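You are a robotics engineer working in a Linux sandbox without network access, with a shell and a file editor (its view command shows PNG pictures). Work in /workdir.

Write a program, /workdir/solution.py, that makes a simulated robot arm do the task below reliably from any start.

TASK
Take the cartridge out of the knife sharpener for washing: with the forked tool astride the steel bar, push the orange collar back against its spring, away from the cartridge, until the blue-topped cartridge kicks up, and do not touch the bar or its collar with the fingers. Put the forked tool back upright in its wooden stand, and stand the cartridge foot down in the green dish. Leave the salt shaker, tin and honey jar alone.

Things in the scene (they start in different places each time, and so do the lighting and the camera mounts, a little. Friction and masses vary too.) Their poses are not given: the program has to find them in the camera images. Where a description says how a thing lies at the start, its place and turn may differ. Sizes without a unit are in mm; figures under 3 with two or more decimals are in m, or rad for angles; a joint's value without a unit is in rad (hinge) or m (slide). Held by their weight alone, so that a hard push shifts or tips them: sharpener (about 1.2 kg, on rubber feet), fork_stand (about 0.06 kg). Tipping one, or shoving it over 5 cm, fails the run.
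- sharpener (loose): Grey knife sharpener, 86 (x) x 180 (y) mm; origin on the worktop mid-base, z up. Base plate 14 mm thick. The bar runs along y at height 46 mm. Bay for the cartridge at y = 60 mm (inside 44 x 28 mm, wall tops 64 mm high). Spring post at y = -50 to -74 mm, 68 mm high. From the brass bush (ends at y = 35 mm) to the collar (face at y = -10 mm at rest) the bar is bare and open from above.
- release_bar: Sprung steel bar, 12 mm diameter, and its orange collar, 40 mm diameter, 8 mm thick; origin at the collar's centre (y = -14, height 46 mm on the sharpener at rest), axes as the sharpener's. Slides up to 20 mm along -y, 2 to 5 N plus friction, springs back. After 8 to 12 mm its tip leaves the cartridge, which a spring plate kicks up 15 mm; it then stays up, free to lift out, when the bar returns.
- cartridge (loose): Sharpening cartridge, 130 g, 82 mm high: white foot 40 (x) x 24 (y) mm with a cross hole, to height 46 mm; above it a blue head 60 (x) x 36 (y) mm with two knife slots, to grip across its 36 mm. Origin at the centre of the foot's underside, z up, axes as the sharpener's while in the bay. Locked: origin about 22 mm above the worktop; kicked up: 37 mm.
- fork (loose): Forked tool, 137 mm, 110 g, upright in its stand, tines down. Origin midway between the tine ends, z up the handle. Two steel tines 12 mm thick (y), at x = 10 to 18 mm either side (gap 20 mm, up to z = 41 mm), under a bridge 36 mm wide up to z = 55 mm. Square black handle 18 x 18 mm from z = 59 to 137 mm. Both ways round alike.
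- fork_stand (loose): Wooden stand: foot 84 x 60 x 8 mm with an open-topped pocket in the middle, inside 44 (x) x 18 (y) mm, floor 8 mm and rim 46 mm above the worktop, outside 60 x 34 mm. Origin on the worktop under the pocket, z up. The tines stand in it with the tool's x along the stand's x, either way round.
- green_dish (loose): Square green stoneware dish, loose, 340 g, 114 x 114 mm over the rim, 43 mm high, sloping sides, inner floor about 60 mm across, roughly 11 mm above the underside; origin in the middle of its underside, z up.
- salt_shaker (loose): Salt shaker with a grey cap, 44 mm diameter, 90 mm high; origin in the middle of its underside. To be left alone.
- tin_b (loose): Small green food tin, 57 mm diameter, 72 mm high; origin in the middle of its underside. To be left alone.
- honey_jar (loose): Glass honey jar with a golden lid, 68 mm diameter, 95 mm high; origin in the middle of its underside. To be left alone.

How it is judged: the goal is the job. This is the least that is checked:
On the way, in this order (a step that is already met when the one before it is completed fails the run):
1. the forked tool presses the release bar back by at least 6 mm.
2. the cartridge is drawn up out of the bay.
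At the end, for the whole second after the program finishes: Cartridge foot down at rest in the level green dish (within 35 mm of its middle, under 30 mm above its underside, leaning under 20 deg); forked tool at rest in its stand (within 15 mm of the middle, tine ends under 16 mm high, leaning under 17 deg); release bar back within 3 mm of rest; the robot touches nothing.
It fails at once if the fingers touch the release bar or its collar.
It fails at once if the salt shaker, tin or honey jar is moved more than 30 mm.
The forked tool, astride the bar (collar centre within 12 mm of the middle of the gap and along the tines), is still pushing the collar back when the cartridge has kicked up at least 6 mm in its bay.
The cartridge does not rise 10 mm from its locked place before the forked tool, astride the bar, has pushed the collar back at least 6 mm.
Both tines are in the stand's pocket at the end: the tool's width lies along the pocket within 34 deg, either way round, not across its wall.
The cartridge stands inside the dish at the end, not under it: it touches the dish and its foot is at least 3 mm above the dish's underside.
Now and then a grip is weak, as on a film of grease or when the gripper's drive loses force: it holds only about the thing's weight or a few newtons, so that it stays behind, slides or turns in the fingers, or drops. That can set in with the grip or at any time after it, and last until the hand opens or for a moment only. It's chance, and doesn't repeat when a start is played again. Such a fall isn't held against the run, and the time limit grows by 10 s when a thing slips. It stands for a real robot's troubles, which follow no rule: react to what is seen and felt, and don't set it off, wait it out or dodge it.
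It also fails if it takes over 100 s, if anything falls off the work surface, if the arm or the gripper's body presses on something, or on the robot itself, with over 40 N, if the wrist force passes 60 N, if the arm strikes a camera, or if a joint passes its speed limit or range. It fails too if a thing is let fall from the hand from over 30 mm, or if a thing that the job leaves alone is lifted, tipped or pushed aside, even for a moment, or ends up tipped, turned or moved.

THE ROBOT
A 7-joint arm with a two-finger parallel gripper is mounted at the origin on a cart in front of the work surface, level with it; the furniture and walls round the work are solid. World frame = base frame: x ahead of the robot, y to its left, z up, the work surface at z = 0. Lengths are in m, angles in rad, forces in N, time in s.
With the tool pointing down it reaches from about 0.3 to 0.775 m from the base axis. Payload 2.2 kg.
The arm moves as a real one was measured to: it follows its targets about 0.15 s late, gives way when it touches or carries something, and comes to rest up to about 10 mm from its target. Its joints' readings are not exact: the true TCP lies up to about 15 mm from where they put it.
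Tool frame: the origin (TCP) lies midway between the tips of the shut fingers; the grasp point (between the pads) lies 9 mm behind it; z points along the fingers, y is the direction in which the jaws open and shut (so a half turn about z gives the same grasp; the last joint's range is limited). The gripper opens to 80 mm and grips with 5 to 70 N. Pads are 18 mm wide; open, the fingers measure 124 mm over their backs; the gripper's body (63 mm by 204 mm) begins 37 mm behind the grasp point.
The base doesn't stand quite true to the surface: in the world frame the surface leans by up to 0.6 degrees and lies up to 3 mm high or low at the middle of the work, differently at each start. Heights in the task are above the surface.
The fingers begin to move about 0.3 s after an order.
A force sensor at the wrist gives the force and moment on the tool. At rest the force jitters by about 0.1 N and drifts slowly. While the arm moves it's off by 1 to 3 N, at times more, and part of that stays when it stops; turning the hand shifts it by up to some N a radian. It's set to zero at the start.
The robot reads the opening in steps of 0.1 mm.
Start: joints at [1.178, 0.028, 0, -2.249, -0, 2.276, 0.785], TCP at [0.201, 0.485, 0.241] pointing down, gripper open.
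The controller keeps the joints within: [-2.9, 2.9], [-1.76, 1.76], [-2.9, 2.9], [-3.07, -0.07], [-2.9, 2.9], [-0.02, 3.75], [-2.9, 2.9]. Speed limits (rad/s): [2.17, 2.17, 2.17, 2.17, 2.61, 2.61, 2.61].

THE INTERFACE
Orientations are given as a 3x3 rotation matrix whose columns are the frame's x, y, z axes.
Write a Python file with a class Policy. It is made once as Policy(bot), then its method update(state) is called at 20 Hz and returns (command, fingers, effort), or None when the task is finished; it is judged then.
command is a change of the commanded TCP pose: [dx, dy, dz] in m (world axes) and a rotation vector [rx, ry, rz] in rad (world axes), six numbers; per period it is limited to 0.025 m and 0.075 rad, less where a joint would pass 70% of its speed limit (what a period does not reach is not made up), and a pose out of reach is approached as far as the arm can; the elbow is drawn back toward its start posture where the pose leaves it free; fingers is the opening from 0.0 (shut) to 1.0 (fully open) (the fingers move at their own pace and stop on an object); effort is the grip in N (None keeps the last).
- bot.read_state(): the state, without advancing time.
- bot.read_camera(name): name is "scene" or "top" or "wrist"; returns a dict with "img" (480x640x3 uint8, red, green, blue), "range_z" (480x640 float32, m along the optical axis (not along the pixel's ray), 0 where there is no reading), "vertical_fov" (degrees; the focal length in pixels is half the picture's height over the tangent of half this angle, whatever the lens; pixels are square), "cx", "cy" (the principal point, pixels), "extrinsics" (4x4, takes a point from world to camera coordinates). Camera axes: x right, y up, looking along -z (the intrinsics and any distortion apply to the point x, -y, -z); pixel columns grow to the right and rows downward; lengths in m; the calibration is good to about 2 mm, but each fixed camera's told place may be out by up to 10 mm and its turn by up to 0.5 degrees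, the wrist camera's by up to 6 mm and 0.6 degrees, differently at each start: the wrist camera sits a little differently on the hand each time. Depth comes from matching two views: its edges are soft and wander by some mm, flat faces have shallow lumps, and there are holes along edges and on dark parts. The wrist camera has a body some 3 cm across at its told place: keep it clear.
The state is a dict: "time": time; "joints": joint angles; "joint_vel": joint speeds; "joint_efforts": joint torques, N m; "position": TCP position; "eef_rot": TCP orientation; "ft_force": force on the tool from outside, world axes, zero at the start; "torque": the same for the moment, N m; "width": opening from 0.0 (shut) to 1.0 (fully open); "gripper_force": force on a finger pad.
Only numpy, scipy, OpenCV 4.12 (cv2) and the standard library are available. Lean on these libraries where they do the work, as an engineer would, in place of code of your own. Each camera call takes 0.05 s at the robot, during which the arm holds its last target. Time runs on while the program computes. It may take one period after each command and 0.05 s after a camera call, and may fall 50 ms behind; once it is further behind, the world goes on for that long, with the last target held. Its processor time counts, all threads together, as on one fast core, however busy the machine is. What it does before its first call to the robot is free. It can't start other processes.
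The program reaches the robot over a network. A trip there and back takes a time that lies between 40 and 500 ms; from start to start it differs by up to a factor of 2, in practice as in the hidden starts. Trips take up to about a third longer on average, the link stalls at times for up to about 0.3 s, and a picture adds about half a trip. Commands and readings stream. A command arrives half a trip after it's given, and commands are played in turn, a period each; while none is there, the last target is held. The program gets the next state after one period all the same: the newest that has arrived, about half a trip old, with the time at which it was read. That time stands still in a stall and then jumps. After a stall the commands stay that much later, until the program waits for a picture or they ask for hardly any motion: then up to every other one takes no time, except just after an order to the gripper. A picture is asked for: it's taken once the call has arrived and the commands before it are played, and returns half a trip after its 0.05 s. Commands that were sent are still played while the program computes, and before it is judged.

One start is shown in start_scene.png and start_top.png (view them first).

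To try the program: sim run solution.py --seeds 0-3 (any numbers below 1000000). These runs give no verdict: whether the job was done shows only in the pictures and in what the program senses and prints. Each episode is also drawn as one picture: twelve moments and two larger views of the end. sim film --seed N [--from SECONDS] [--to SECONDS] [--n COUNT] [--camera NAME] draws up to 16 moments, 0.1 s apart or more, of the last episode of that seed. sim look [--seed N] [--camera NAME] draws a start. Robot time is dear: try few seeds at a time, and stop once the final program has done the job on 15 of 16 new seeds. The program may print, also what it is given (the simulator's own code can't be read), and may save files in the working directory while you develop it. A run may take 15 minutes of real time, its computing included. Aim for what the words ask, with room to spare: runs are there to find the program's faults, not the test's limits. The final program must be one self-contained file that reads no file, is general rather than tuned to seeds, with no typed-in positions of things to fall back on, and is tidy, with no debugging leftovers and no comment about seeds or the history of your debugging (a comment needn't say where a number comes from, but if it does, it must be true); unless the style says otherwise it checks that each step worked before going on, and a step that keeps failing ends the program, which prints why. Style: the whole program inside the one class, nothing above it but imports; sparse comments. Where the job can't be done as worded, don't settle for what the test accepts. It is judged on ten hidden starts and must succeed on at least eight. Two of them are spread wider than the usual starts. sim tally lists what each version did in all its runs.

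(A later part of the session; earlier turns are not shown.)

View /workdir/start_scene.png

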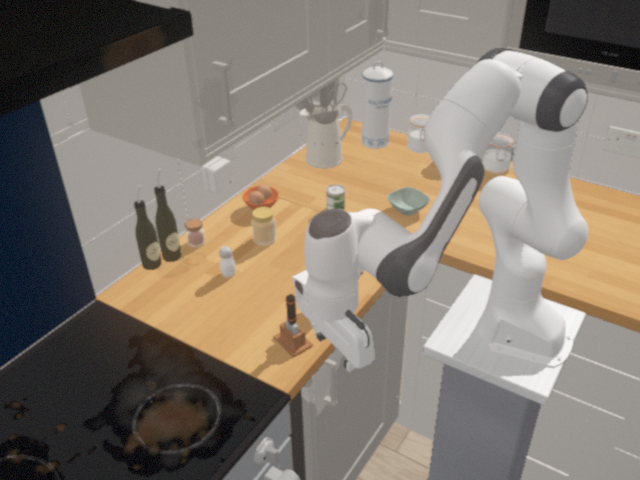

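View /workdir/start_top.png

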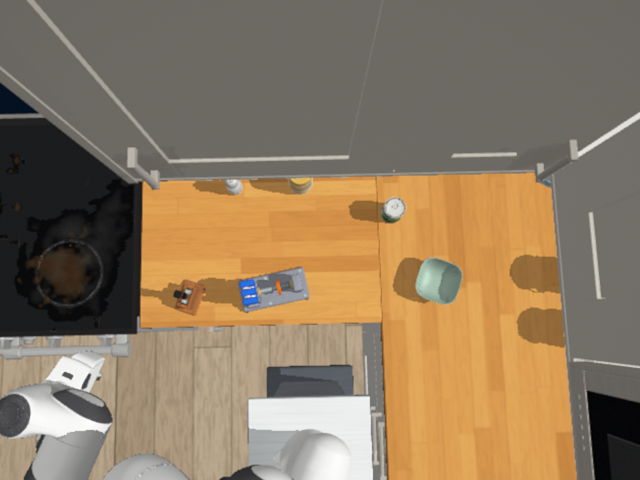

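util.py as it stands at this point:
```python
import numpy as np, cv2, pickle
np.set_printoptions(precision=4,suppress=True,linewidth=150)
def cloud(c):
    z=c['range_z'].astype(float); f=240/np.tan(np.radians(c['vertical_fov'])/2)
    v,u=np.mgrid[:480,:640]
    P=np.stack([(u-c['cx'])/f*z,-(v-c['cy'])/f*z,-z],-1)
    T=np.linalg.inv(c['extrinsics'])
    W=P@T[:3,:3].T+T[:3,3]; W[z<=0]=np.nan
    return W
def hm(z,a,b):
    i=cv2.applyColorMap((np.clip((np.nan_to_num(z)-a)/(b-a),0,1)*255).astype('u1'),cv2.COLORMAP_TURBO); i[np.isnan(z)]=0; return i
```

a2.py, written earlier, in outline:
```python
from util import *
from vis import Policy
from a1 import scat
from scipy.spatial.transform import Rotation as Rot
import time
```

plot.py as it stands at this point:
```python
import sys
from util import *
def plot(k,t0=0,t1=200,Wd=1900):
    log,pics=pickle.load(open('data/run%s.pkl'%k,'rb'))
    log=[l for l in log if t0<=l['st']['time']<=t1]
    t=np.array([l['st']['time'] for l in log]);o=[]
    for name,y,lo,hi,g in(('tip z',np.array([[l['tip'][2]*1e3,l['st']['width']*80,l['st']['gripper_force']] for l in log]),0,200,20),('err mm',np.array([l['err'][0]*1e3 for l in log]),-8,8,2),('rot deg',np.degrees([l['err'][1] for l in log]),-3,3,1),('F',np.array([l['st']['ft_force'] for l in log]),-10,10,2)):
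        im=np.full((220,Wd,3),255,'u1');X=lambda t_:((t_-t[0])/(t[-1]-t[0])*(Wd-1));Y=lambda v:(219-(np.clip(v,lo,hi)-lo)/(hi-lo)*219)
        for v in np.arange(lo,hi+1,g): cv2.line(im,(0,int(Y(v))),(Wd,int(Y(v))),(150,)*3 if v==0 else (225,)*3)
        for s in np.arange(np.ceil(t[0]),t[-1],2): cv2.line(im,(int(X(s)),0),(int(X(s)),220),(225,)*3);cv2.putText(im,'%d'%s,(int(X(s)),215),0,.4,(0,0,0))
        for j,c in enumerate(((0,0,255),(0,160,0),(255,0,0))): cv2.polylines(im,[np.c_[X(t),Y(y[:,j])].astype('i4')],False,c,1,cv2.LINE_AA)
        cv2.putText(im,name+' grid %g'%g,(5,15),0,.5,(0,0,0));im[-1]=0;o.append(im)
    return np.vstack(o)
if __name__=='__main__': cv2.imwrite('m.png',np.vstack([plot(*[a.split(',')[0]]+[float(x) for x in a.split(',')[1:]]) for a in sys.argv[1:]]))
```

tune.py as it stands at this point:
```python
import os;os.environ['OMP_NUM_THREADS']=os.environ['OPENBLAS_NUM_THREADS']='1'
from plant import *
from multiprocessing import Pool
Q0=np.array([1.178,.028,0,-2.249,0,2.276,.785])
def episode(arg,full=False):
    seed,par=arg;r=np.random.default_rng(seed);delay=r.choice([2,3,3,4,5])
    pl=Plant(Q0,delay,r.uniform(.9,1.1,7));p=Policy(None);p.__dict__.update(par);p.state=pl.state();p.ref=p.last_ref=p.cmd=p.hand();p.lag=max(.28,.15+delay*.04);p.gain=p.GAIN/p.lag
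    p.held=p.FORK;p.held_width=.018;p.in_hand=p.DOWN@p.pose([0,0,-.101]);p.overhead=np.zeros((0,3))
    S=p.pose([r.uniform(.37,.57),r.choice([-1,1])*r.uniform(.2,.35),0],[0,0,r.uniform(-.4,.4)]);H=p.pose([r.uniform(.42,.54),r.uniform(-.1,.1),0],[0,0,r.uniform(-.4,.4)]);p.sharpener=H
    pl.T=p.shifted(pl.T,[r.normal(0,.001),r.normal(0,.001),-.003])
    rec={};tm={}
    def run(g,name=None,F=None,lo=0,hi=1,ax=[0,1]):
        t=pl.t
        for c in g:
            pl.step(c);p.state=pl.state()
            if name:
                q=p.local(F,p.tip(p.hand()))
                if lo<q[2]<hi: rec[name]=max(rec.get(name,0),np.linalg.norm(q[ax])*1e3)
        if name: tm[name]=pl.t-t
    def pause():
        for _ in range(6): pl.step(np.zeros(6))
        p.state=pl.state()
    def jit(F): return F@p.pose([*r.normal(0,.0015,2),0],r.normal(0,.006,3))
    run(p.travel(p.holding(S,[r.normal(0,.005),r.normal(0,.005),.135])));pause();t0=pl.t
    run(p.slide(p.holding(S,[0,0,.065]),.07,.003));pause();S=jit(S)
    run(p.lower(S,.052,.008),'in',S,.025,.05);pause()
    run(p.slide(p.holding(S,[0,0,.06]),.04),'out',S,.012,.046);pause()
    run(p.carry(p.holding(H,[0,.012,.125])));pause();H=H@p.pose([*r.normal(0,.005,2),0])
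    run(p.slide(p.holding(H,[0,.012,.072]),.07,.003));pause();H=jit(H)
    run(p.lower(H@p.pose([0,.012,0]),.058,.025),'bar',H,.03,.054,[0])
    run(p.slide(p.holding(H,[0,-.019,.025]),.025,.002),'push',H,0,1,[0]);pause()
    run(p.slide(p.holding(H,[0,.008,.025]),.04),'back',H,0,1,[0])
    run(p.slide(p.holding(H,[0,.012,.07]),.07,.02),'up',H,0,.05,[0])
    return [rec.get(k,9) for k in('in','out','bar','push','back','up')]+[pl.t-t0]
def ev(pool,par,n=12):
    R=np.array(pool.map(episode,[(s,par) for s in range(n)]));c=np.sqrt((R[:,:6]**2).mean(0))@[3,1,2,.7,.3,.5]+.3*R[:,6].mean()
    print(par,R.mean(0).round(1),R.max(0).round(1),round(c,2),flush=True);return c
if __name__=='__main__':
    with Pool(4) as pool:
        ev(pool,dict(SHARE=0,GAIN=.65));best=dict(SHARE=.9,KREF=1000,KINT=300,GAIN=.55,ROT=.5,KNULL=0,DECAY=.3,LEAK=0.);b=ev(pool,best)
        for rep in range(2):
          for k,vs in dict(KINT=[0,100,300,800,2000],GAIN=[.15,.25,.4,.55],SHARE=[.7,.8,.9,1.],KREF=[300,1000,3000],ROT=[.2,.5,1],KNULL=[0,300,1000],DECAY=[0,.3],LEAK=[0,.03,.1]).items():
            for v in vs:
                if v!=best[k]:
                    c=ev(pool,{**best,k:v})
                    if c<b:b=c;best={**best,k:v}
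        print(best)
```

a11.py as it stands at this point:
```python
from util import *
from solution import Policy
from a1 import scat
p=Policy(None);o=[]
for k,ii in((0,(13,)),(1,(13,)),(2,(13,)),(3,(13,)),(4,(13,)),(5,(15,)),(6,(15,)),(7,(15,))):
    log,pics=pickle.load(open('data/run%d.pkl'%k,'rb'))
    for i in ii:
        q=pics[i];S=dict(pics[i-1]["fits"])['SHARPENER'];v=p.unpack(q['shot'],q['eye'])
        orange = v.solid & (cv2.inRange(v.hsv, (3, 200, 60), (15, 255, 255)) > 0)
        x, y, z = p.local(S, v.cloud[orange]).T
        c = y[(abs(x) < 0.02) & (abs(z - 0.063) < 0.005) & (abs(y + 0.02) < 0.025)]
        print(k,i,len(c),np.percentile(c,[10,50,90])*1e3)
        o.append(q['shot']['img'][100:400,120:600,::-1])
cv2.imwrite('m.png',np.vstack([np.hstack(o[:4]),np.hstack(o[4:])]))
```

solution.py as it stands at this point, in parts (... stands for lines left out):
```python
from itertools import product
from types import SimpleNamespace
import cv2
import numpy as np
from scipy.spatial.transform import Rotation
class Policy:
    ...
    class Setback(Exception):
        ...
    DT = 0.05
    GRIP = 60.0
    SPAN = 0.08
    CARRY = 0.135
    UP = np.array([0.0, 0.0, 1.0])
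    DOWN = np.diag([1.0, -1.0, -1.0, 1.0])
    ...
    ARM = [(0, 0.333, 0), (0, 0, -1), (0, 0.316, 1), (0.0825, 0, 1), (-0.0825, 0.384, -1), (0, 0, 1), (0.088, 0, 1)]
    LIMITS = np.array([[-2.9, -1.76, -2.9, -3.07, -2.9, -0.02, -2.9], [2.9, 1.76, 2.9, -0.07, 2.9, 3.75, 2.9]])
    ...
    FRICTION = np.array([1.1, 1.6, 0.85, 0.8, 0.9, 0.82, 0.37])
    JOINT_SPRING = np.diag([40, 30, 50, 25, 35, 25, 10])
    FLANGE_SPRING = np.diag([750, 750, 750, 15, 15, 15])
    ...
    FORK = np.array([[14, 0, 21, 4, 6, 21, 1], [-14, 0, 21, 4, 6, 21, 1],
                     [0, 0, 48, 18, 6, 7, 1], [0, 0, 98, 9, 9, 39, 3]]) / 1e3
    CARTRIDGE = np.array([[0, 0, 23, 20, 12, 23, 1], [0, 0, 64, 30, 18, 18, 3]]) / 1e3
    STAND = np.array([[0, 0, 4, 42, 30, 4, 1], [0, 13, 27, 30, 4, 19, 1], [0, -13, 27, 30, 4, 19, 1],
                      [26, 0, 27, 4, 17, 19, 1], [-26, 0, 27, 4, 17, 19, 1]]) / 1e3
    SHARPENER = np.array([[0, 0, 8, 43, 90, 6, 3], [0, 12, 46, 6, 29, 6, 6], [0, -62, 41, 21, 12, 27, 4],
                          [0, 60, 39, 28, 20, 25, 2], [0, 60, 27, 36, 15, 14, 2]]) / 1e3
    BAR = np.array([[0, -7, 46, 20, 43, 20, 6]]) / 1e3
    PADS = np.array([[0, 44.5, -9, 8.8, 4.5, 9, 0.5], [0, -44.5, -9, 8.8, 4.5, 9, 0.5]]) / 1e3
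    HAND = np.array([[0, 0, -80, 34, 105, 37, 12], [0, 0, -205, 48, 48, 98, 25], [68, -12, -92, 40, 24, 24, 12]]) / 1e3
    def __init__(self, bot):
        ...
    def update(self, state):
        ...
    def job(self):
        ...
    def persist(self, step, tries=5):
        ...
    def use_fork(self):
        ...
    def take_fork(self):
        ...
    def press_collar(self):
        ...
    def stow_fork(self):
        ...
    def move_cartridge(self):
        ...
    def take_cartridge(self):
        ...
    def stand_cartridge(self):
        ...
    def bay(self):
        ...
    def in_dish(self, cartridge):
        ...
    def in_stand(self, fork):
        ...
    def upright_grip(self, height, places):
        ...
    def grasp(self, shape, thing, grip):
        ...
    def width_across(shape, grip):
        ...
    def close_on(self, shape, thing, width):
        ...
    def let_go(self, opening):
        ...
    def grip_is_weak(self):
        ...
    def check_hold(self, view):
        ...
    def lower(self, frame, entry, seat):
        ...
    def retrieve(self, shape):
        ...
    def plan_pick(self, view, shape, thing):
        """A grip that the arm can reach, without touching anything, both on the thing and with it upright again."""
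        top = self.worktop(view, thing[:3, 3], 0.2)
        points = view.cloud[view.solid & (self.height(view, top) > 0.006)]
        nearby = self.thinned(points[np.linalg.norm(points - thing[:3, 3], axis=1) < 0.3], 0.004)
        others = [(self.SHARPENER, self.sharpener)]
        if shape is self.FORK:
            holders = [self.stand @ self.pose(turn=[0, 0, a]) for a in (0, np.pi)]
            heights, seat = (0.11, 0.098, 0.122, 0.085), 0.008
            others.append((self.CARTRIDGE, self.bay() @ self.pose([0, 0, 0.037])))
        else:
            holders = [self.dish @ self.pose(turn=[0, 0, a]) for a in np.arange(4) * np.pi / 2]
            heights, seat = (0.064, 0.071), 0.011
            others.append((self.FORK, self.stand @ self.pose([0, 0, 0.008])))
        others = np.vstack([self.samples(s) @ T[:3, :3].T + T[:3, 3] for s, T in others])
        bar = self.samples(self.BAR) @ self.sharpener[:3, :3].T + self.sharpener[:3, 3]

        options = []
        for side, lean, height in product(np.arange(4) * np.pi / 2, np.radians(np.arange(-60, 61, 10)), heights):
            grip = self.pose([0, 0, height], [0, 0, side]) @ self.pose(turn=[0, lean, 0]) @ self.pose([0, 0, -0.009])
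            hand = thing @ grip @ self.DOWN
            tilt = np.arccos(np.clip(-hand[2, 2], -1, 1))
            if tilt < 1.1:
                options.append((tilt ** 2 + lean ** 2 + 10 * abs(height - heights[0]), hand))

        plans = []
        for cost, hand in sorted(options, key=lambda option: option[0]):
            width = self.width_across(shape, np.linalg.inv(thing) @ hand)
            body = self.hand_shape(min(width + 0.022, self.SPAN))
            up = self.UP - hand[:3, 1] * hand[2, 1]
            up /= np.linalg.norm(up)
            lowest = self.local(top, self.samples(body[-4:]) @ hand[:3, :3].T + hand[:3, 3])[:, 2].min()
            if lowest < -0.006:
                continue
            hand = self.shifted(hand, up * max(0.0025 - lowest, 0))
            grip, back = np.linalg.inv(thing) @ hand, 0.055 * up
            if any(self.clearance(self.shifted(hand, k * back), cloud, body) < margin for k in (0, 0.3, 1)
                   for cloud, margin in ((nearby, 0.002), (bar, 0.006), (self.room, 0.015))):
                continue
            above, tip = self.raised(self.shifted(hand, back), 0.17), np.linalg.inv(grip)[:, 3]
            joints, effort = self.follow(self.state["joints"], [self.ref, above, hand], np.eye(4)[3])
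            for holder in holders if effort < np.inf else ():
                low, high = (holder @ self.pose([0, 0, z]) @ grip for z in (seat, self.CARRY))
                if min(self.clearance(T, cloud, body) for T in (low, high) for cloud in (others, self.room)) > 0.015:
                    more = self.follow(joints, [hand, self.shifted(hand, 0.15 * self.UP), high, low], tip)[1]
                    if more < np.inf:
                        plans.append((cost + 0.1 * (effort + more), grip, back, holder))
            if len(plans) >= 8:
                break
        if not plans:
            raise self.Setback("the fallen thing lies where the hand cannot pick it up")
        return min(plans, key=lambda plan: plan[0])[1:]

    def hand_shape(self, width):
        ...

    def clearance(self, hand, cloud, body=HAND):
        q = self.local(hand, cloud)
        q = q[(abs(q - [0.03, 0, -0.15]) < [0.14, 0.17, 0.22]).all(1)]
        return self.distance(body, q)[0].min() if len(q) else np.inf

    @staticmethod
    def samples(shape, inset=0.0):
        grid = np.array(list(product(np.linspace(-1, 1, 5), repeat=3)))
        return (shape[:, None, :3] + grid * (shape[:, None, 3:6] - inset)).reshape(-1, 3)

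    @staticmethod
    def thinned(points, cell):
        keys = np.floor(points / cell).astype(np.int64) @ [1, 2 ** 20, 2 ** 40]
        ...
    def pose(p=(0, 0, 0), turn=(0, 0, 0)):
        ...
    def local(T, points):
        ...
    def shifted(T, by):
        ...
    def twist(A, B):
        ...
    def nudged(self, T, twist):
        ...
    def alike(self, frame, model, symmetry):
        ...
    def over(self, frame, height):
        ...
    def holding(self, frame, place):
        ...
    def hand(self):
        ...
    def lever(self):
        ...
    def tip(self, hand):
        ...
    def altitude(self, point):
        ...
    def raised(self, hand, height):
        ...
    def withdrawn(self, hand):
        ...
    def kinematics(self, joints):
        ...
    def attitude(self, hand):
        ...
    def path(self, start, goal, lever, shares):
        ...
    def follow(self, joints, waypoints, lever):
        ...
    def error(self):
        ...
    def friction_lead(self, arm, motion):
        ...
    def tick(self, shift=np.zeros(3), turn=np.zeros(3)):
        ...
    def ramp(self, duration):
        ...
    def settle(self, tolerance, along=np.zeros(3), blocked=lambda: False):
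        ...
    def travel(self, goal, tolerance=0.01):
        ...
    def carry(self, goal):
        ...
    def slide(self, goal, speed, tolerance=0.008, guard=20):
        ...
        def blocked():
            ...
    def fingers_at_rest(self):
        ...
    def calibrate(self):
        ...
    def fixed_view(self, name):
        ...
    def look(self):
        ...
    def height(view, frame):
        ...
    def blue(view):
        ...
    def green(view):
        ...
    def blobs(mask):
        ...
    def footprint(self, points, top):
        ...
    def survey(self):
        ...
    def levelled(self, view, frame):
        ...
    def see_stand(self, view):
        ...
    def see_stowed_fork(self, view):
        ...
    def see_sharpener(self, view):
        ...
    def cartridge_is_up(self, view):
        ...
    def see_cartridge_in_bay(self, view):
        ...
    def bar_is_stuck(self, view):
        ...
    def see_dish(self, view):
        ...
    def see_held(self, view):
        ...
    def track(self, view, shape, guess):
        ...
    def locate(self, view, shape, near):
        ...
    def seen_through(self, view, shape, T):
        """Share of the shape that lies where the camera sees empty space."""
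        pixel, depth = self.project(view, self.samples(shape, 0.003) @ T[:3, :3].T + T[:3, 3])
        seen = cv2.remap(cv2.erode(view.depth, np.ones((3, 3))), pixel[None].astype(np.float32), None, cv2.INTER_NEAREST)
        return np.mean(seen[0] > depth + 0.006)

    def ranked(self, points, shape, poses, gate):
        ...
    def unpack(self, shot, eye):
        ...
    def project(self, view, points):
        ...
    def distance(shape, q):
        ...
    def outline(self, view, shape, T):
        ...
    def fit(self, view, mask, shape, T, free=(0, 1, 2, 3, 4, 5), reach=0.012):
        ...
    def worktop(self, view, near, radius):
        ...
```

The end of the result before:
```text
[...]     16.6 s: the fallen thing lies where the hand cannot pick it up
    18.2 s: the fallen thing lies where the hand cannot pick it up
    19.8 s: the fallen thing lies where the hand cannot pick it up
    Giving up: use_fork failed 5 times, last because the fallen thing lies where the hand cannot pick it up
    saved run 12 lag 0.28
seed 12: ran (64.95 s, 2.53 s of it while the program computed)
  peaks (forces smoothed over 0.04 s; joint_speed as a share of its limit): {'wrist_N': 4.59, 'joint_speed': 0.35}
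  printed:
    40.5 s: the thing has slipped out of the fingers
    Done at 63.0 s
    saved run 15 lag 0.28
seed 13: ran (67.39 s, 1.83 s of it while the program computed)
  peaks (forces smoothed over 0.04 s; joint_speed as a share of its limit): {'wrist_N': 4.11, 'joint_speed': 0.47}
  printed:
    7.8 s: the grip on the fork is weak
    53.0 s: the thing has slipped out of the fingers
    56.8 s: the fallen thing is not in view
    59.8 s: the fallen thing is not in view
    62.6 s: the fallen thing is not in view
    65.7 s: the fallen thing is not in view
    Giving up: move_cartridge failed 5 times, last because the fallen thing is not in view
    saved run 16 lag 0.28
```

```bash
cd /workdir; for k in 14 13 12; do sed -n '/^ 1[1-9]\./,$p' data/run$k.txt | head -24|cut -c1-190; echo; done;  sed -n '/^ 4[0-9]\./,$p' data/run15.txt|cut -c1-190; echo; sed -n '/^ 5[0-9]\./,$p' data/run16.txt|head -9|cut -c1-190; cat > show2.py <<'E'
import sys
from util import *
from solution import Policy
from a2 import draw
p=Policy(None);o=[]
for a in sys.argv[1:]:
    k,*idx=a.split(',');log,pics=pickle.load(open('data/run%s.pkl'%k,'rb'))
    for i in map(int,idx):
        q=pics[i];im=np.ascontiguousarray(q['shot']['img'][...,::-1])
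        if q['fits']:
            v=p.unpack(q['shot'],q['eye'])
            for n,T in dict(q['fits']).items(): draw(p,im,v,getattr(p,n),T,1,(0,255,0) if n[0]=='S' else (255,255,0))
        cv2.putText(im,'run%s %d t=%.1f'%(k,i,q['t']),(5,25),0,.8,(255,255,255),2);o.append(im)
o+=[o[0]*0]*(-len(o)%3)
cv2.imwrite('m.png',np.vstack([np.hstack(o[i:i+3]) for i in range(0,len(o),3)]))
E
python3 show2.py 14,6,7,8 13,6,7,8 12,6 16,-1 15,-1
```

View /workdir/m.png

```text
 14.0 travel 0.8s tip [490. -51. 240.] err [-0.8 -0.5  0.9] [-0.2  0.1 -0.2] q [-0.22 -0.06  0.12 -2.36  0.01  2.3   0.72]
 14.0   pic 6 FORK [419.1, -162.0, 15.6, -90.0, -20.8, 19.4] located
 14.0   plan grip [0.0, 0.6, 104.0, 39.0, -39.0, 83.7] att [-37. -18. 115.] holder [345.6, -367.5, 7.6, -1.6, -0.3, 0.6] 0.6s
 18.0 travel 4.0s tip [374. -68. 175.] err [ 0.9 -1.9  3.7] [-0.9 -0.2  0.7] q [-0.25 -0.27  0.23 -2.86 -1.29  2.55 -0.09]
 19.9 slide 1.9s True tip [374. -68.  67.] err [-1.3  0.5  0.5] [0.3 0.2 0.3] F [-0.4  0.6 -0.1]
 19.9   pic 7 FORK [414.2, -148.9, 12.0, -87.9, -20.7, 20.8] moved [1.2, 3.2, 14.0, 2.1, -1.0, 0.5]
 21.2 slide 1.2s True tip [369. -58.  24.] err [-0.6  0.   2.4] [-0.1 -0.2  0.1] F [-0.2  0.7 -0.9]
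 21.9 slide 0.7s True tip [368. -56.  12.] err [ 0.6 -0.6  0.6] [-0.1  0.   0. ] F [-0.1  0.9 -0.3]
 23.9 slide 1.2s True tip [ 412. -150.   71.] err [ 0.1 -0.   2.2] [-0.   0.1  0. ] F [-0.4  0.7 -1.3]
 23.9   pic 8 FORK None located
 24.8 slide 0.9s True tip [ 412. -150.  144.] err [-5.9  1.6 20.5] [-0.1 -0.1  0.4] F [ 0.2  1.5 -1.6]
 29.3 travel 4.5s tip [ 248. -262.  143.] err [ 0.7 -1.9  5.2] [ 0.9 -0.5 -0.6] q [ 0.12  0.   -1.14 -2.31  0.37  1.56 -1.98]
 29.3   pic 9 FORK None located
 30.3 travel 0.9s tip [ 248. -262.  143.] err [ 1.  -2.2  7.9] [ 0.2 -0.9 -0.7] q [-0.13  0.03 -0.9  -2.3   0.39  1.54 -2.  ]
 30.3   pic 10 FORK None located
 31.1 travel 0.8s tip [ 248. -262.  143.] err [-0.9 -3.1  6.7] [ 0.  -0.4 -0.8] q [-0.29  0.02 -0.74 -2.3   0.39  1.54 -2.  ]
 31.1   pic 11 FORK None located

 14.0 travel 0.7s tip [465. -95. 240.] err [-1.1  0.2 -0.5] [-0.  -0.1 -0.2] q [-0.33 -0.11  0.13 -2.42  0.02  2.3   0.67]
 14.0   pic 6 FORK [408.2, -101.0, 30.6, -66.2, 79.3, 58.6] located
 14.0   plan grip [3.0, 0.0, 103.7, 0.0, -50.0, -0.0] att [-46.   8.  80.] holder [350.6, -351.5, 6.9, -0.7, 0.1, 16.7] 0.7s
 17.2 travel 3.2s tip [426.  -0. 165.] err [-0.5 -2.4  4.2] [-0.6  0.3  0.5] q [ 0.06  0.15  0.23 -2.38 -0.8   1.94  0.22]
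 18.4 slide 1.2s True tip [426.  -0.  70.] err [0.3 0.3 3.7] [ 0.1 -0.2  0.1] F [-0.3 -0.5 -0.4]
 18.4   pic 7 FORK [411.4, -92.1, 29.0, -66.4, 77.4, 59.1] moved [0.5, -1.6, 9.5, -0.7, -1.3, -0.9]
 19.6 slide 1.2s True tip [428.   7.  28.] err [ 0.8 -0.1  2.7] [ 0.  -0.1 -0.1] F [-0.2 -0.7 -0.2]
 20.3 slide 0.6s True tip [429.   9.  16.] err [ 0.7 -0.5  2.3] [-0.1 -0.1  0. ] F [ 0.1 -0.3 -0.3]
 22.4 slide 1.2s True tip [410. -92.  88.] err [ 0.4 -0.2  2.9] [-0.1  0.1 -0. ] F [-0.1 -0.7 -0.4]
 22.4   pic 8 FORK None located
 23.3 slide 0.9s True tip [410. -92. 147.] err [-3.3 -0.1 24.4] [0.4 0.1 0. ] F [ 0.8 -1.1 -0.1]
 26.6 travel 3.3s tip [ 322. -322.  142.] err [ 2.7 -0.4  3.3] [ 0.7 -1.3 -0.3] q [ 0.34 -0.91 -1.44 -2.71 -0.17  2.74 -0.48]
 26.6   pic 9 FORK None located
 27.3 travel 0.7s tip [ 322. -322.  142.] err [ 1.  -0.3  2.4] [ 0.3 -0.7 -0.2] q [ 0.33 -0.88 -1.42 -2.71 -0.08  2.74 -0.54]
 27.3   pic 10 FORK None located
 28.0 travel 0.7s tip [ 322. -322.  142.] err [ 1.4 -0.3  2.6] [ 0.3 -0.8 -0.2] q [ 0.32 -0.85 -1.4  -2.71 -0.01  2.74 -0.6 ]
 28.0   pic 11 FORK None located

 14.2 travel 0.9s tip [445. -82. 240.] err [0.7 0.2 0.1] [-0.  -0.2  0.8] q [-0.27 -0.18  0.09 -2.49  0.02  2.31  0.69]
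 14.2   pic 6 FORK [358.9, -159.5, 11.7, 4.8, 124.7, 120.9] located
 16.6 travel 1.0s tip [370. -62. 240.] err [-0.9 -0.5  1.2] [ 0.3  0.  -0.1] q [-0.22 -0.41  0.06 -2.72  0.02  2.31  0.69]
 16.6   pic 7 FORK [359.2, -157.6, 12.6, -91.5, 3.9, -6.7] located
 18.2 travel 0.2s tip [371. -60. 240.] err [1.3 1.2 0.2] [0.3 0.3 0.1] q [-0.21 -0.42  0.05 -2.73  0.02  2.31  0.69]
 18.2   pic 8 FORK [359.4, -157.1, 12.6, -91.5, 4.1, -6.7] located
 19.8 travel 0.2s tip [371. -60. 240.] err [ 1.2 -0.4  0.1] [ 0.2  0.3 -0.2] q [-0.2  -0.42  0.04 -2.73  0.02  2.31  0.69]
 19.8   pic 9 FORK [359.5, -157.4, 12.8, -91.5, 4.4, -6.3] located

 43.0 travel 1.0s tip [471. 374. 240.] err [-1.   0.3 -2.8] [ 0.2  0.3 -0.6] q [ 0.59  0.24  0.09 -1.96 -0.03  2.2   1.13]
 43.0   pic 15 CARTRIDGE [428.8, 270.8, 25.5, -40.9, -71.6, -52.3] located
 43.0   IN_DISH [-128.8, -55.6, 27.8, -60.3, -61.5, -75.3]
 43.0   plan grip [-4.5, -0.0, 56.2, 46.6, -0.0, 173.9] att [-42. -24. 118.] holder [515.4, 381.4, -1.4, 0.9, -0.3, -151.3] 0.4s
 46.3 travel 3.4s tip [401. 319. 178.] err [-1.5 -3.4  3.2] [-0.6 -0.1  0.7] q [ 0.93  0.33  0.01 -2.09 -0.8   1.87  0.15]
 47.5 slide 1.2s True tip [401. 319.  87.] err [-0.8 -0.2  4.2] [ 0.2 -0.  -0.1] F [ 0.1 -0.4 -0.2]
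 47.5   pic 16 CARTRIDGE [422.7, 275.0, 24.8, -41.5, -70.2, -52.0] moved [-1.9, -3.4, 6.4, -0.5, 0.7, 1.1]
 48.8 slide 1.3s True tip [397. 323.  44.] err [0.8 0.7 3.3] [ 0.1 -0.2  0. ] F [ 0.3 -0.4  0.4]
 49.8 slide 1.0s True tip [396. 324.  32.] err [0.1 0.3 2.5] [ 0. -0. -0.] F [-0.  -0.2  0.6]
 51.9 slide 1.2s True tip [422. 274.  81.] err [ 0.2 -0.2  3.5] [-0.1  0.  -0. ] F [ 0.5 -0.4 -0.7]
 51.9   pic 17 CARTRIDGE [419.3, 273.4, 77.1, -41.6, -68.9, -52.3] moved [-2.4, -1.3, 0.2, -1.1, 1.6, 1.4]
 51.9   in_hand [-30.6, 1.3, -47.4, -43.9, 2.3, -173.4] gf 59.8 w 35.4
 52.7 slide 0.9s True tip [420. 274. 143.] err [-2.  -1.8 23.4] [0.1 0.3 0. ] F [ 0.6 -0.6 -0.1]
 53.0 travel 0.3s tip [420. 274. 143.] err [-0.1 -0.3 -1.5] [-0.3  0.1 -0. ] q [ 1.24  0.38 -0.31 -2.12 -0.72  1.97  0.12]
 55.7 travel 2.7s tip [474. 382. 114.] err [-0.   2.7  6.2] [ 1.  -0.3 -0.4] q [ 1.    0.31 -0.36 -2.31 -0.37  3.08  1.34]
 55.7   pic 18 CARTRIDGE [474.0, 378.5, 107.3, 0.1, -1.6, -150.6] moved [0.3, 0.3, -0.1, 0.1, -0.1, 0.2]
 55.7   in_hand [-30.8, 1.0, -47.4, -43.9, 2.2, -173.1] gf 59.8 w 35.4
 55.7   dish [519.4, 373.4, 8.0, 1.8, -0.2, -147.6]
 57.1 slide 1.5s True tip [519. 373.  43.] err [-1.7 -0.5  2.9] [ 0.6 -0.5  0.2] F [-0.3  0.9 -1.5]
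 57.1   pic 19 CARTRIDGE [521.7, 374.8, 39.2, 0.9, -0.8, -147.6] moved [0.2, -0.0, -0.0, 0.0, -0.2, -0.0]
 57.1   in_hand [-31.0, 1.0, -47.3, -44.1, 2.2, -173.1] gf 59.8 w 35.4
 58.4 slide 1.2s False tip [519. 373.  21.] err [1.1 0.4 0.1] [-0.1  0.  -0. ] F [-1.5 -0.4  3. ]
 60.6   pic 20 CARTRIDGE [520.5, 373.8, 20.8, 7.8, -3.3, -148.7] moved [1.1, 0.3, -1.0, 3.5, 3.0, -1.4]
 63.0 slide 1.1s True tip [520. 375. 157.] err [1.2 0.6 3.9] [ 0.2 -0.1  0.1] F [-0.5  0.6  0. ]
 63.0   pic 21 CARTRIDGE [522.5, 373.2, 21.3, 7.9, -4.0, -149.0] moved [-1.4, 1.6, 0.3, 0.5, -0.1, -0.3]
 63.0   IN_DISH [-2.8, 2.0, 13.2, 3.9, 3.5, -1.6]

 51.0 slide 1.4s True tip [570.   3.  87.] err [ 0.4 -0.5  0.9] [-0.1  0.  -0. ] F [ 0.8  1.  -1.6]
 51.0   pic 19 CARTRIDGE [568.4, 4.3, 87.1, -0.4, -1.5, -8.0] moved [-1.2, 1.2, -0.1, 0.7, 0.1, -0.3]
 51.0   in_hand [-6.9, 1.2, -52.2, 0.8, 5.0, -0.3] gf 59.7 w 35.5
 51.7 slide 0.7s True tip [549.   4. 120.] err [-12.2   0.   17.1] [ 0.2 -0.1 -0. ] F [ 1.1  1.1 -1.4]
 55.7 travel 1.2s tip [ 457. -221.  240.] err [-1.6 -2.7 -0.2] [-0.1  0.1 -0.8] q [-0.4  -0.02 -0.04 -2.31  0.    2.29  0.55]
 55.7   pic 20 CARTRIDGE None located
 56.8 travel 1.1s tip [ 448. -216.  330.] err [-0.6 -2.1 -2.4] [-0.   0.3 -0.2] q [-0.4  -0.16 -0.04 -2.22 -0.    2.06  0.57]
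 56.8   pic 21 CARTRIDGE None located
 58.6 travel 0.9s tip [ 457. -221.  240.] err [ 0.3 -0.8  2.5] [-0.1 -0.7 -0. ] q [-0.41 -0.01 -0.04 -2.31 -0.    2.28  0.57]
```

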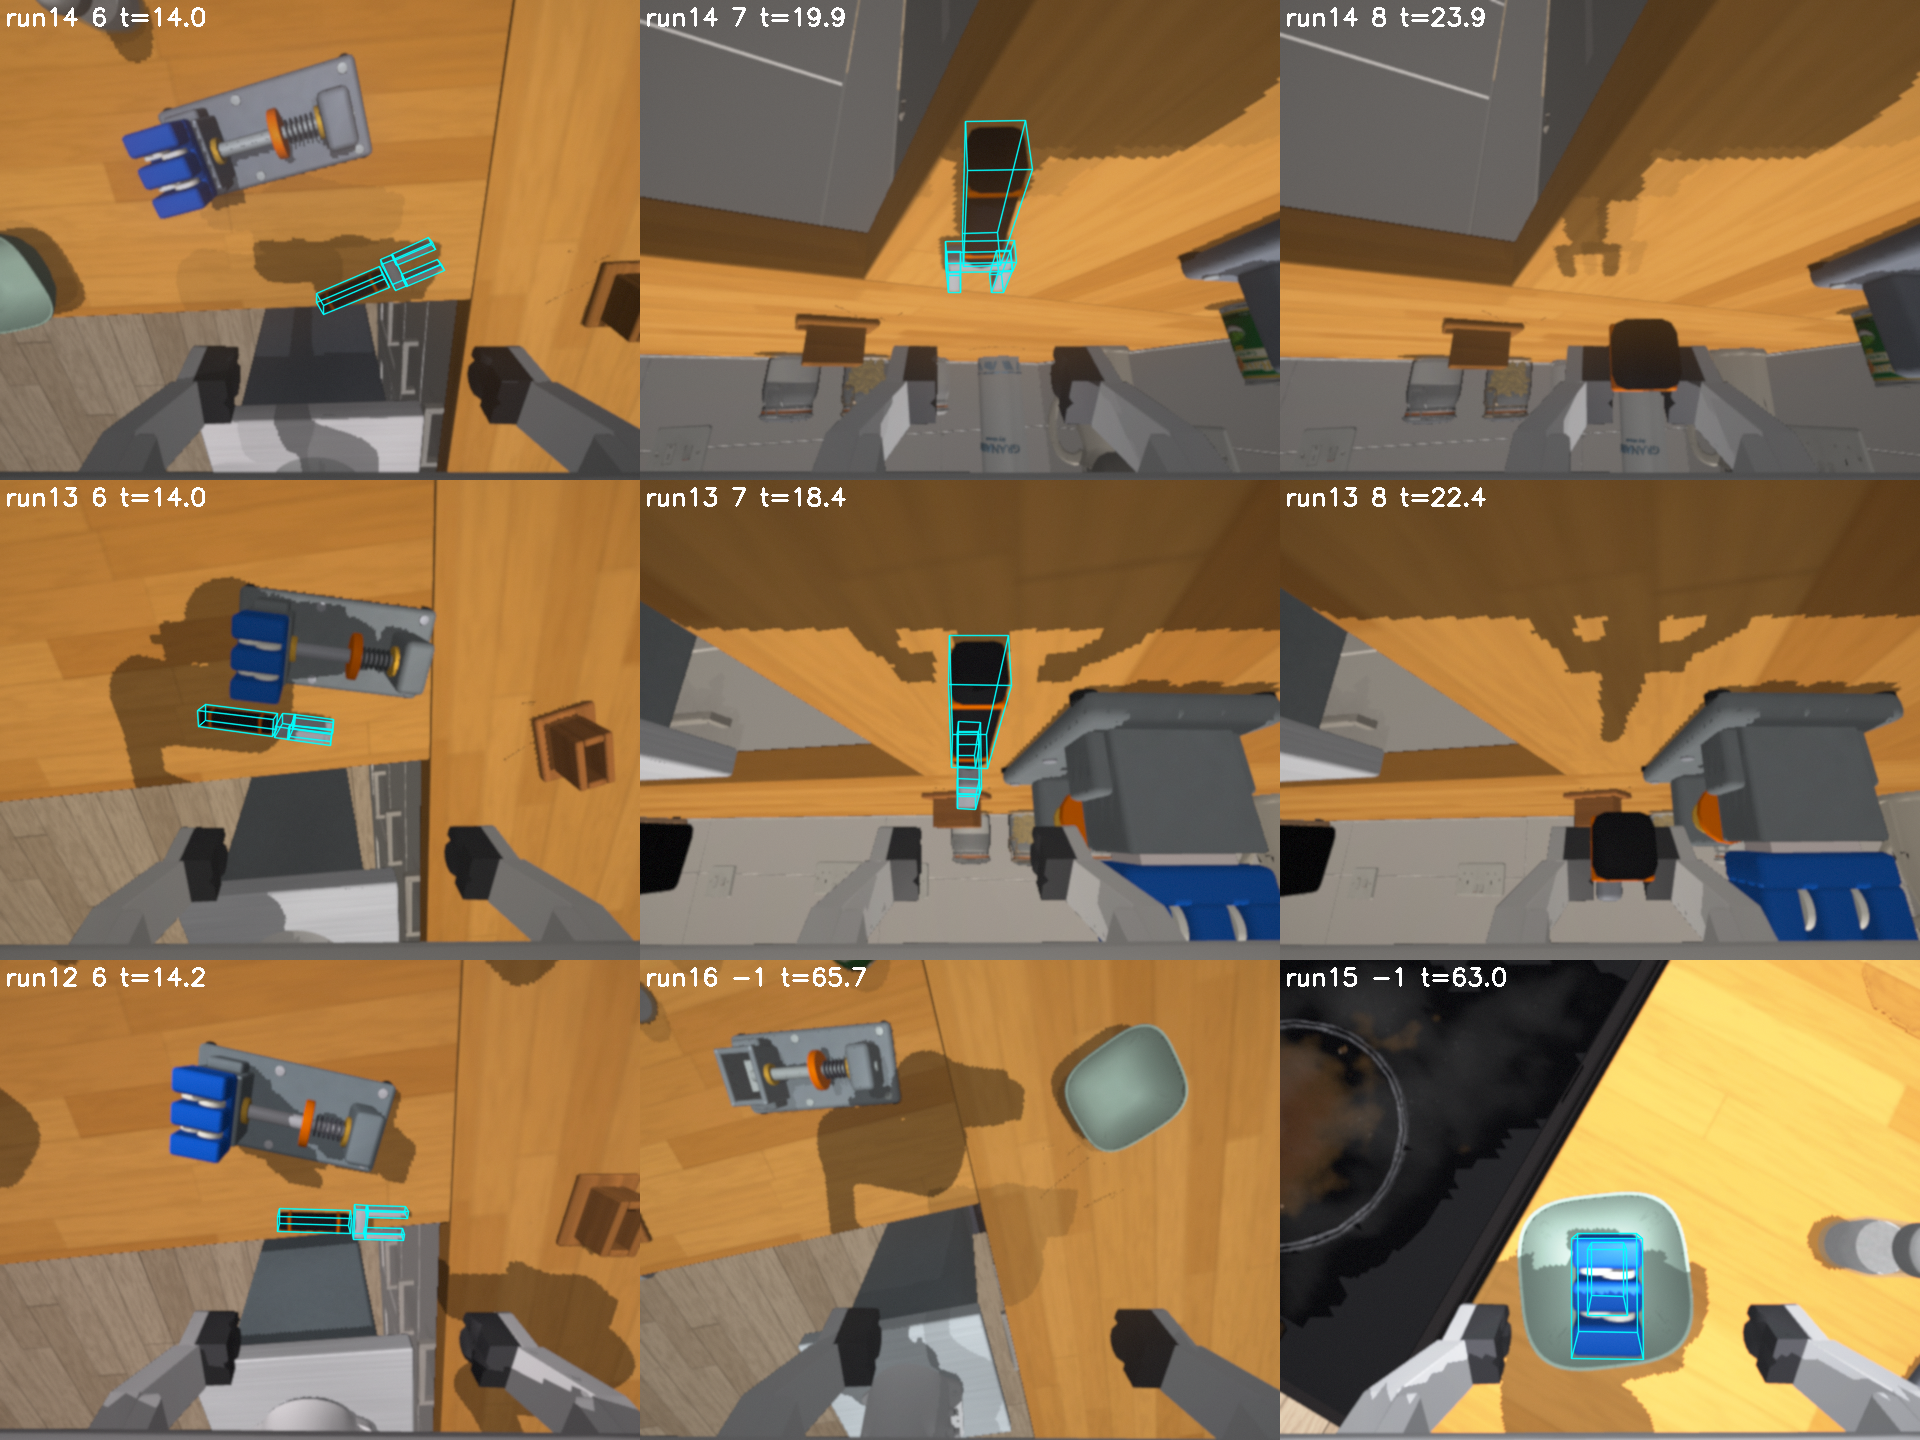

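```bash
cd /workdir; sim film --seed 13 --from 52 --to 54.5 --n 9 --camera scene; cat > mc.py <<'E'
import os;os.environ['OMP_NUM_THREADS']=os.environ['OPENBLAS_NUM_THREADS']='1'
from util import *
from solution import Policy
from a2 import f
from types import SimpleNamespace
from multiprocessing import Pool
import time,sys
def setup(k,upto):
    log,pics=pickle.load(open('data/run%d.pkl'%k,'rb'))
    class B:
        i=0
        def read_camera(s,n): return pics[1]['shot'] if n=='top' else pics[2]['shot'] if n=='scene' else pics[s.i]['shot']
        def read_state(s): return pics[0]['state']
    b=B();p=Policy(b);p.state=pics[0]['state'];p.calibrate();p.survey()
    for q in pics[:upto]:
        F=dict(q['fits']);p.stand=F.get('STAND',p.stand);p.sharpener=F.get('SHARPENER',p.sharpener)
    return p,b,pics
def trial(a):
    k,kind=a;p,b,pics=setup(k,7);r=np.random.default_rng(k);out=[]
    top=p.pose([0,0,p.sharpener[2,3]]);p.worktop=lambda v,n,rad:p.shifted(top,n*[1,1,0])
    tr=lambda s,T:p.samples(s)@T[:3,:3].T+T[:3,3]
    shape=getattr(p,kind);H=p.stand if kind=='FORK' else p.dish
    things=np.vstack([tr(p.SHARPENER,p.sharpener),tr(p.STAND,p.stand),tr(np.array([[0,0,.025,.055,.055,.018,0]]),p.dish)]+([tr(p.CARTRIDGE,p.bay()@p.pose([0,0,.022]))] if kind=='FORK' else []))
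    while len(out)<12:
        c=p.sharpener[:3,3]+(H[:3,3]-p.sharpener[:3,3])*r.uniform(0,1.1)+r.normal(0,.05,3);c[2]=top[2,3]+(.009 if kind=='FORK' else .018);yaw=r.uniform(-np.pi,np.pi)
        T=p.pose(c,[0,0,yaw])@p.pose(turn=[np.pi/2-(0 if kind=='FORK' else .1),0,0])@p.pose(-shape[-1,:3]);S=tr(shape,T)
        if np.linalg.norm(S[:,None,:2]-things[::3,:2],axis=2).min()<.01 or S[:,0].min()<.34: continue
        cl=np.vstack([things,S])[None].astype('f4');v=SimpleNamespace(cloud=cl,solid=np.ones(cl.shape[:2],bool))
        p.ref=p.withdrawn(p.over(p.pose([*c[:2],0]),.24));q=np.array([np.arctan2(c[1],c[0]),0,0,-2.3,0,2.3,.785])
        for _ in range(15): a=p.kinematics(q);q=q+.5*a.inverse@p.twist(a.hand,p.ref)
        p.state=dict(joints=q);t=time.time()
        try: g=p.plan_pick(v,shape,T);ok=1
        except p.Setback: ok=0
        out.append((ok,np.degrees(np.arctan2(T[1,2],T[0,2])),c[0],c[1],time.time()-t))
    return out
if __name__=='__main__':
  for kind in('FORK','CARTRIDGE'):
    with Pool(4) as pool: R=np.vstack(pool.map(trial,[(k,kind) for k in range(10,17)]))
    print(kind,'feasible %.2f'%R[:,0].mean(),'time',R[:,4].mean().round(2),R[:,4].max().round(2),[(a,'%d/%d'%(R[m,0].sum(),m.sum())) for a in range(-180,180,45) for m in[(R[:,1]>=a)&(R[:,1]<a+45)]])
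E
python3 - <<'E'
s=open('solution.py').read()
s=s.replace('''            lowest = self.local(top, self.samples(body[-4:]) @ hand[:3, :3].T + hand[:3, 3])[:, 2].min()
            if lowest < -0.006:
                continue
''','''            lowest = self.local(top, self.placed(body[-4:], hand))[:, 2].min()
            if lowest < -0.006 or self.local(top, self.placed(self.HAND, hand))[:, 2].min() < -0.001:
                continue
''').replace("[self.samples(s) @ T[:3, :3].T + T[:3, 3] for s, T in others]","[self.placed(*other) for other in others]").replace("self.samples(self.BAR) @ self.sharpener[:3, :3].T + self.sharpener[:3, 3]","self.placed(self.BAR, self.sharpener)").replace("self.samples(shape, 0.003) @ T[:3, :3].T + T[:3, 3]","self.placed(shape, T, 0.003)")
s=s.replace('''    def samples(shape, inset=0.0):
''','''    def placed(shape, T, inset=0.0):
        """A grid of points through the shape at pose T."""
''').replace("(shape[:, None, 3:6] - inset)).reshape(-1, 3)","(shape[:, None, 3:6] - inset)).reshape(-1, 3) @ T[:3, :3].T + T[:3, 3]")
s=s.replace('''            if tilt < 1.1:
''','''            camera_on_top = hand[2, 0] > -0.25
            if tilt < 1.1 and camera_on_top:
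''')
open('solution.py','w').write(s)
E
sed -i 's/p.samples(s)@T\[:3,:3\].T+T\[:3,3\]/p.placed(s,T)/' mc.py; python3 mc.py
```

View /workdir/pics/part_2_13.png

```text
picture: /workdir/pics/part_2_13.png
FORK feasible 0.37 time 0.13 0.38 [(-180, '10/15'), (-135, '7/15'), (-90, '6/11'), (-45, '3/10'), (0, '2/5'), (45, '0/7'), (90, '0/12'), (135, '3/9')]
CARTRIDGE feasible 0.31 time 0.1 0.55 [(-180, '6/19'), (-135, '5/12'), (-90, '4/13'), (-45, '4/8'), (0, '4/6'), (45, '2/8'), (90, '0/8'), (135, '1/10')]
```

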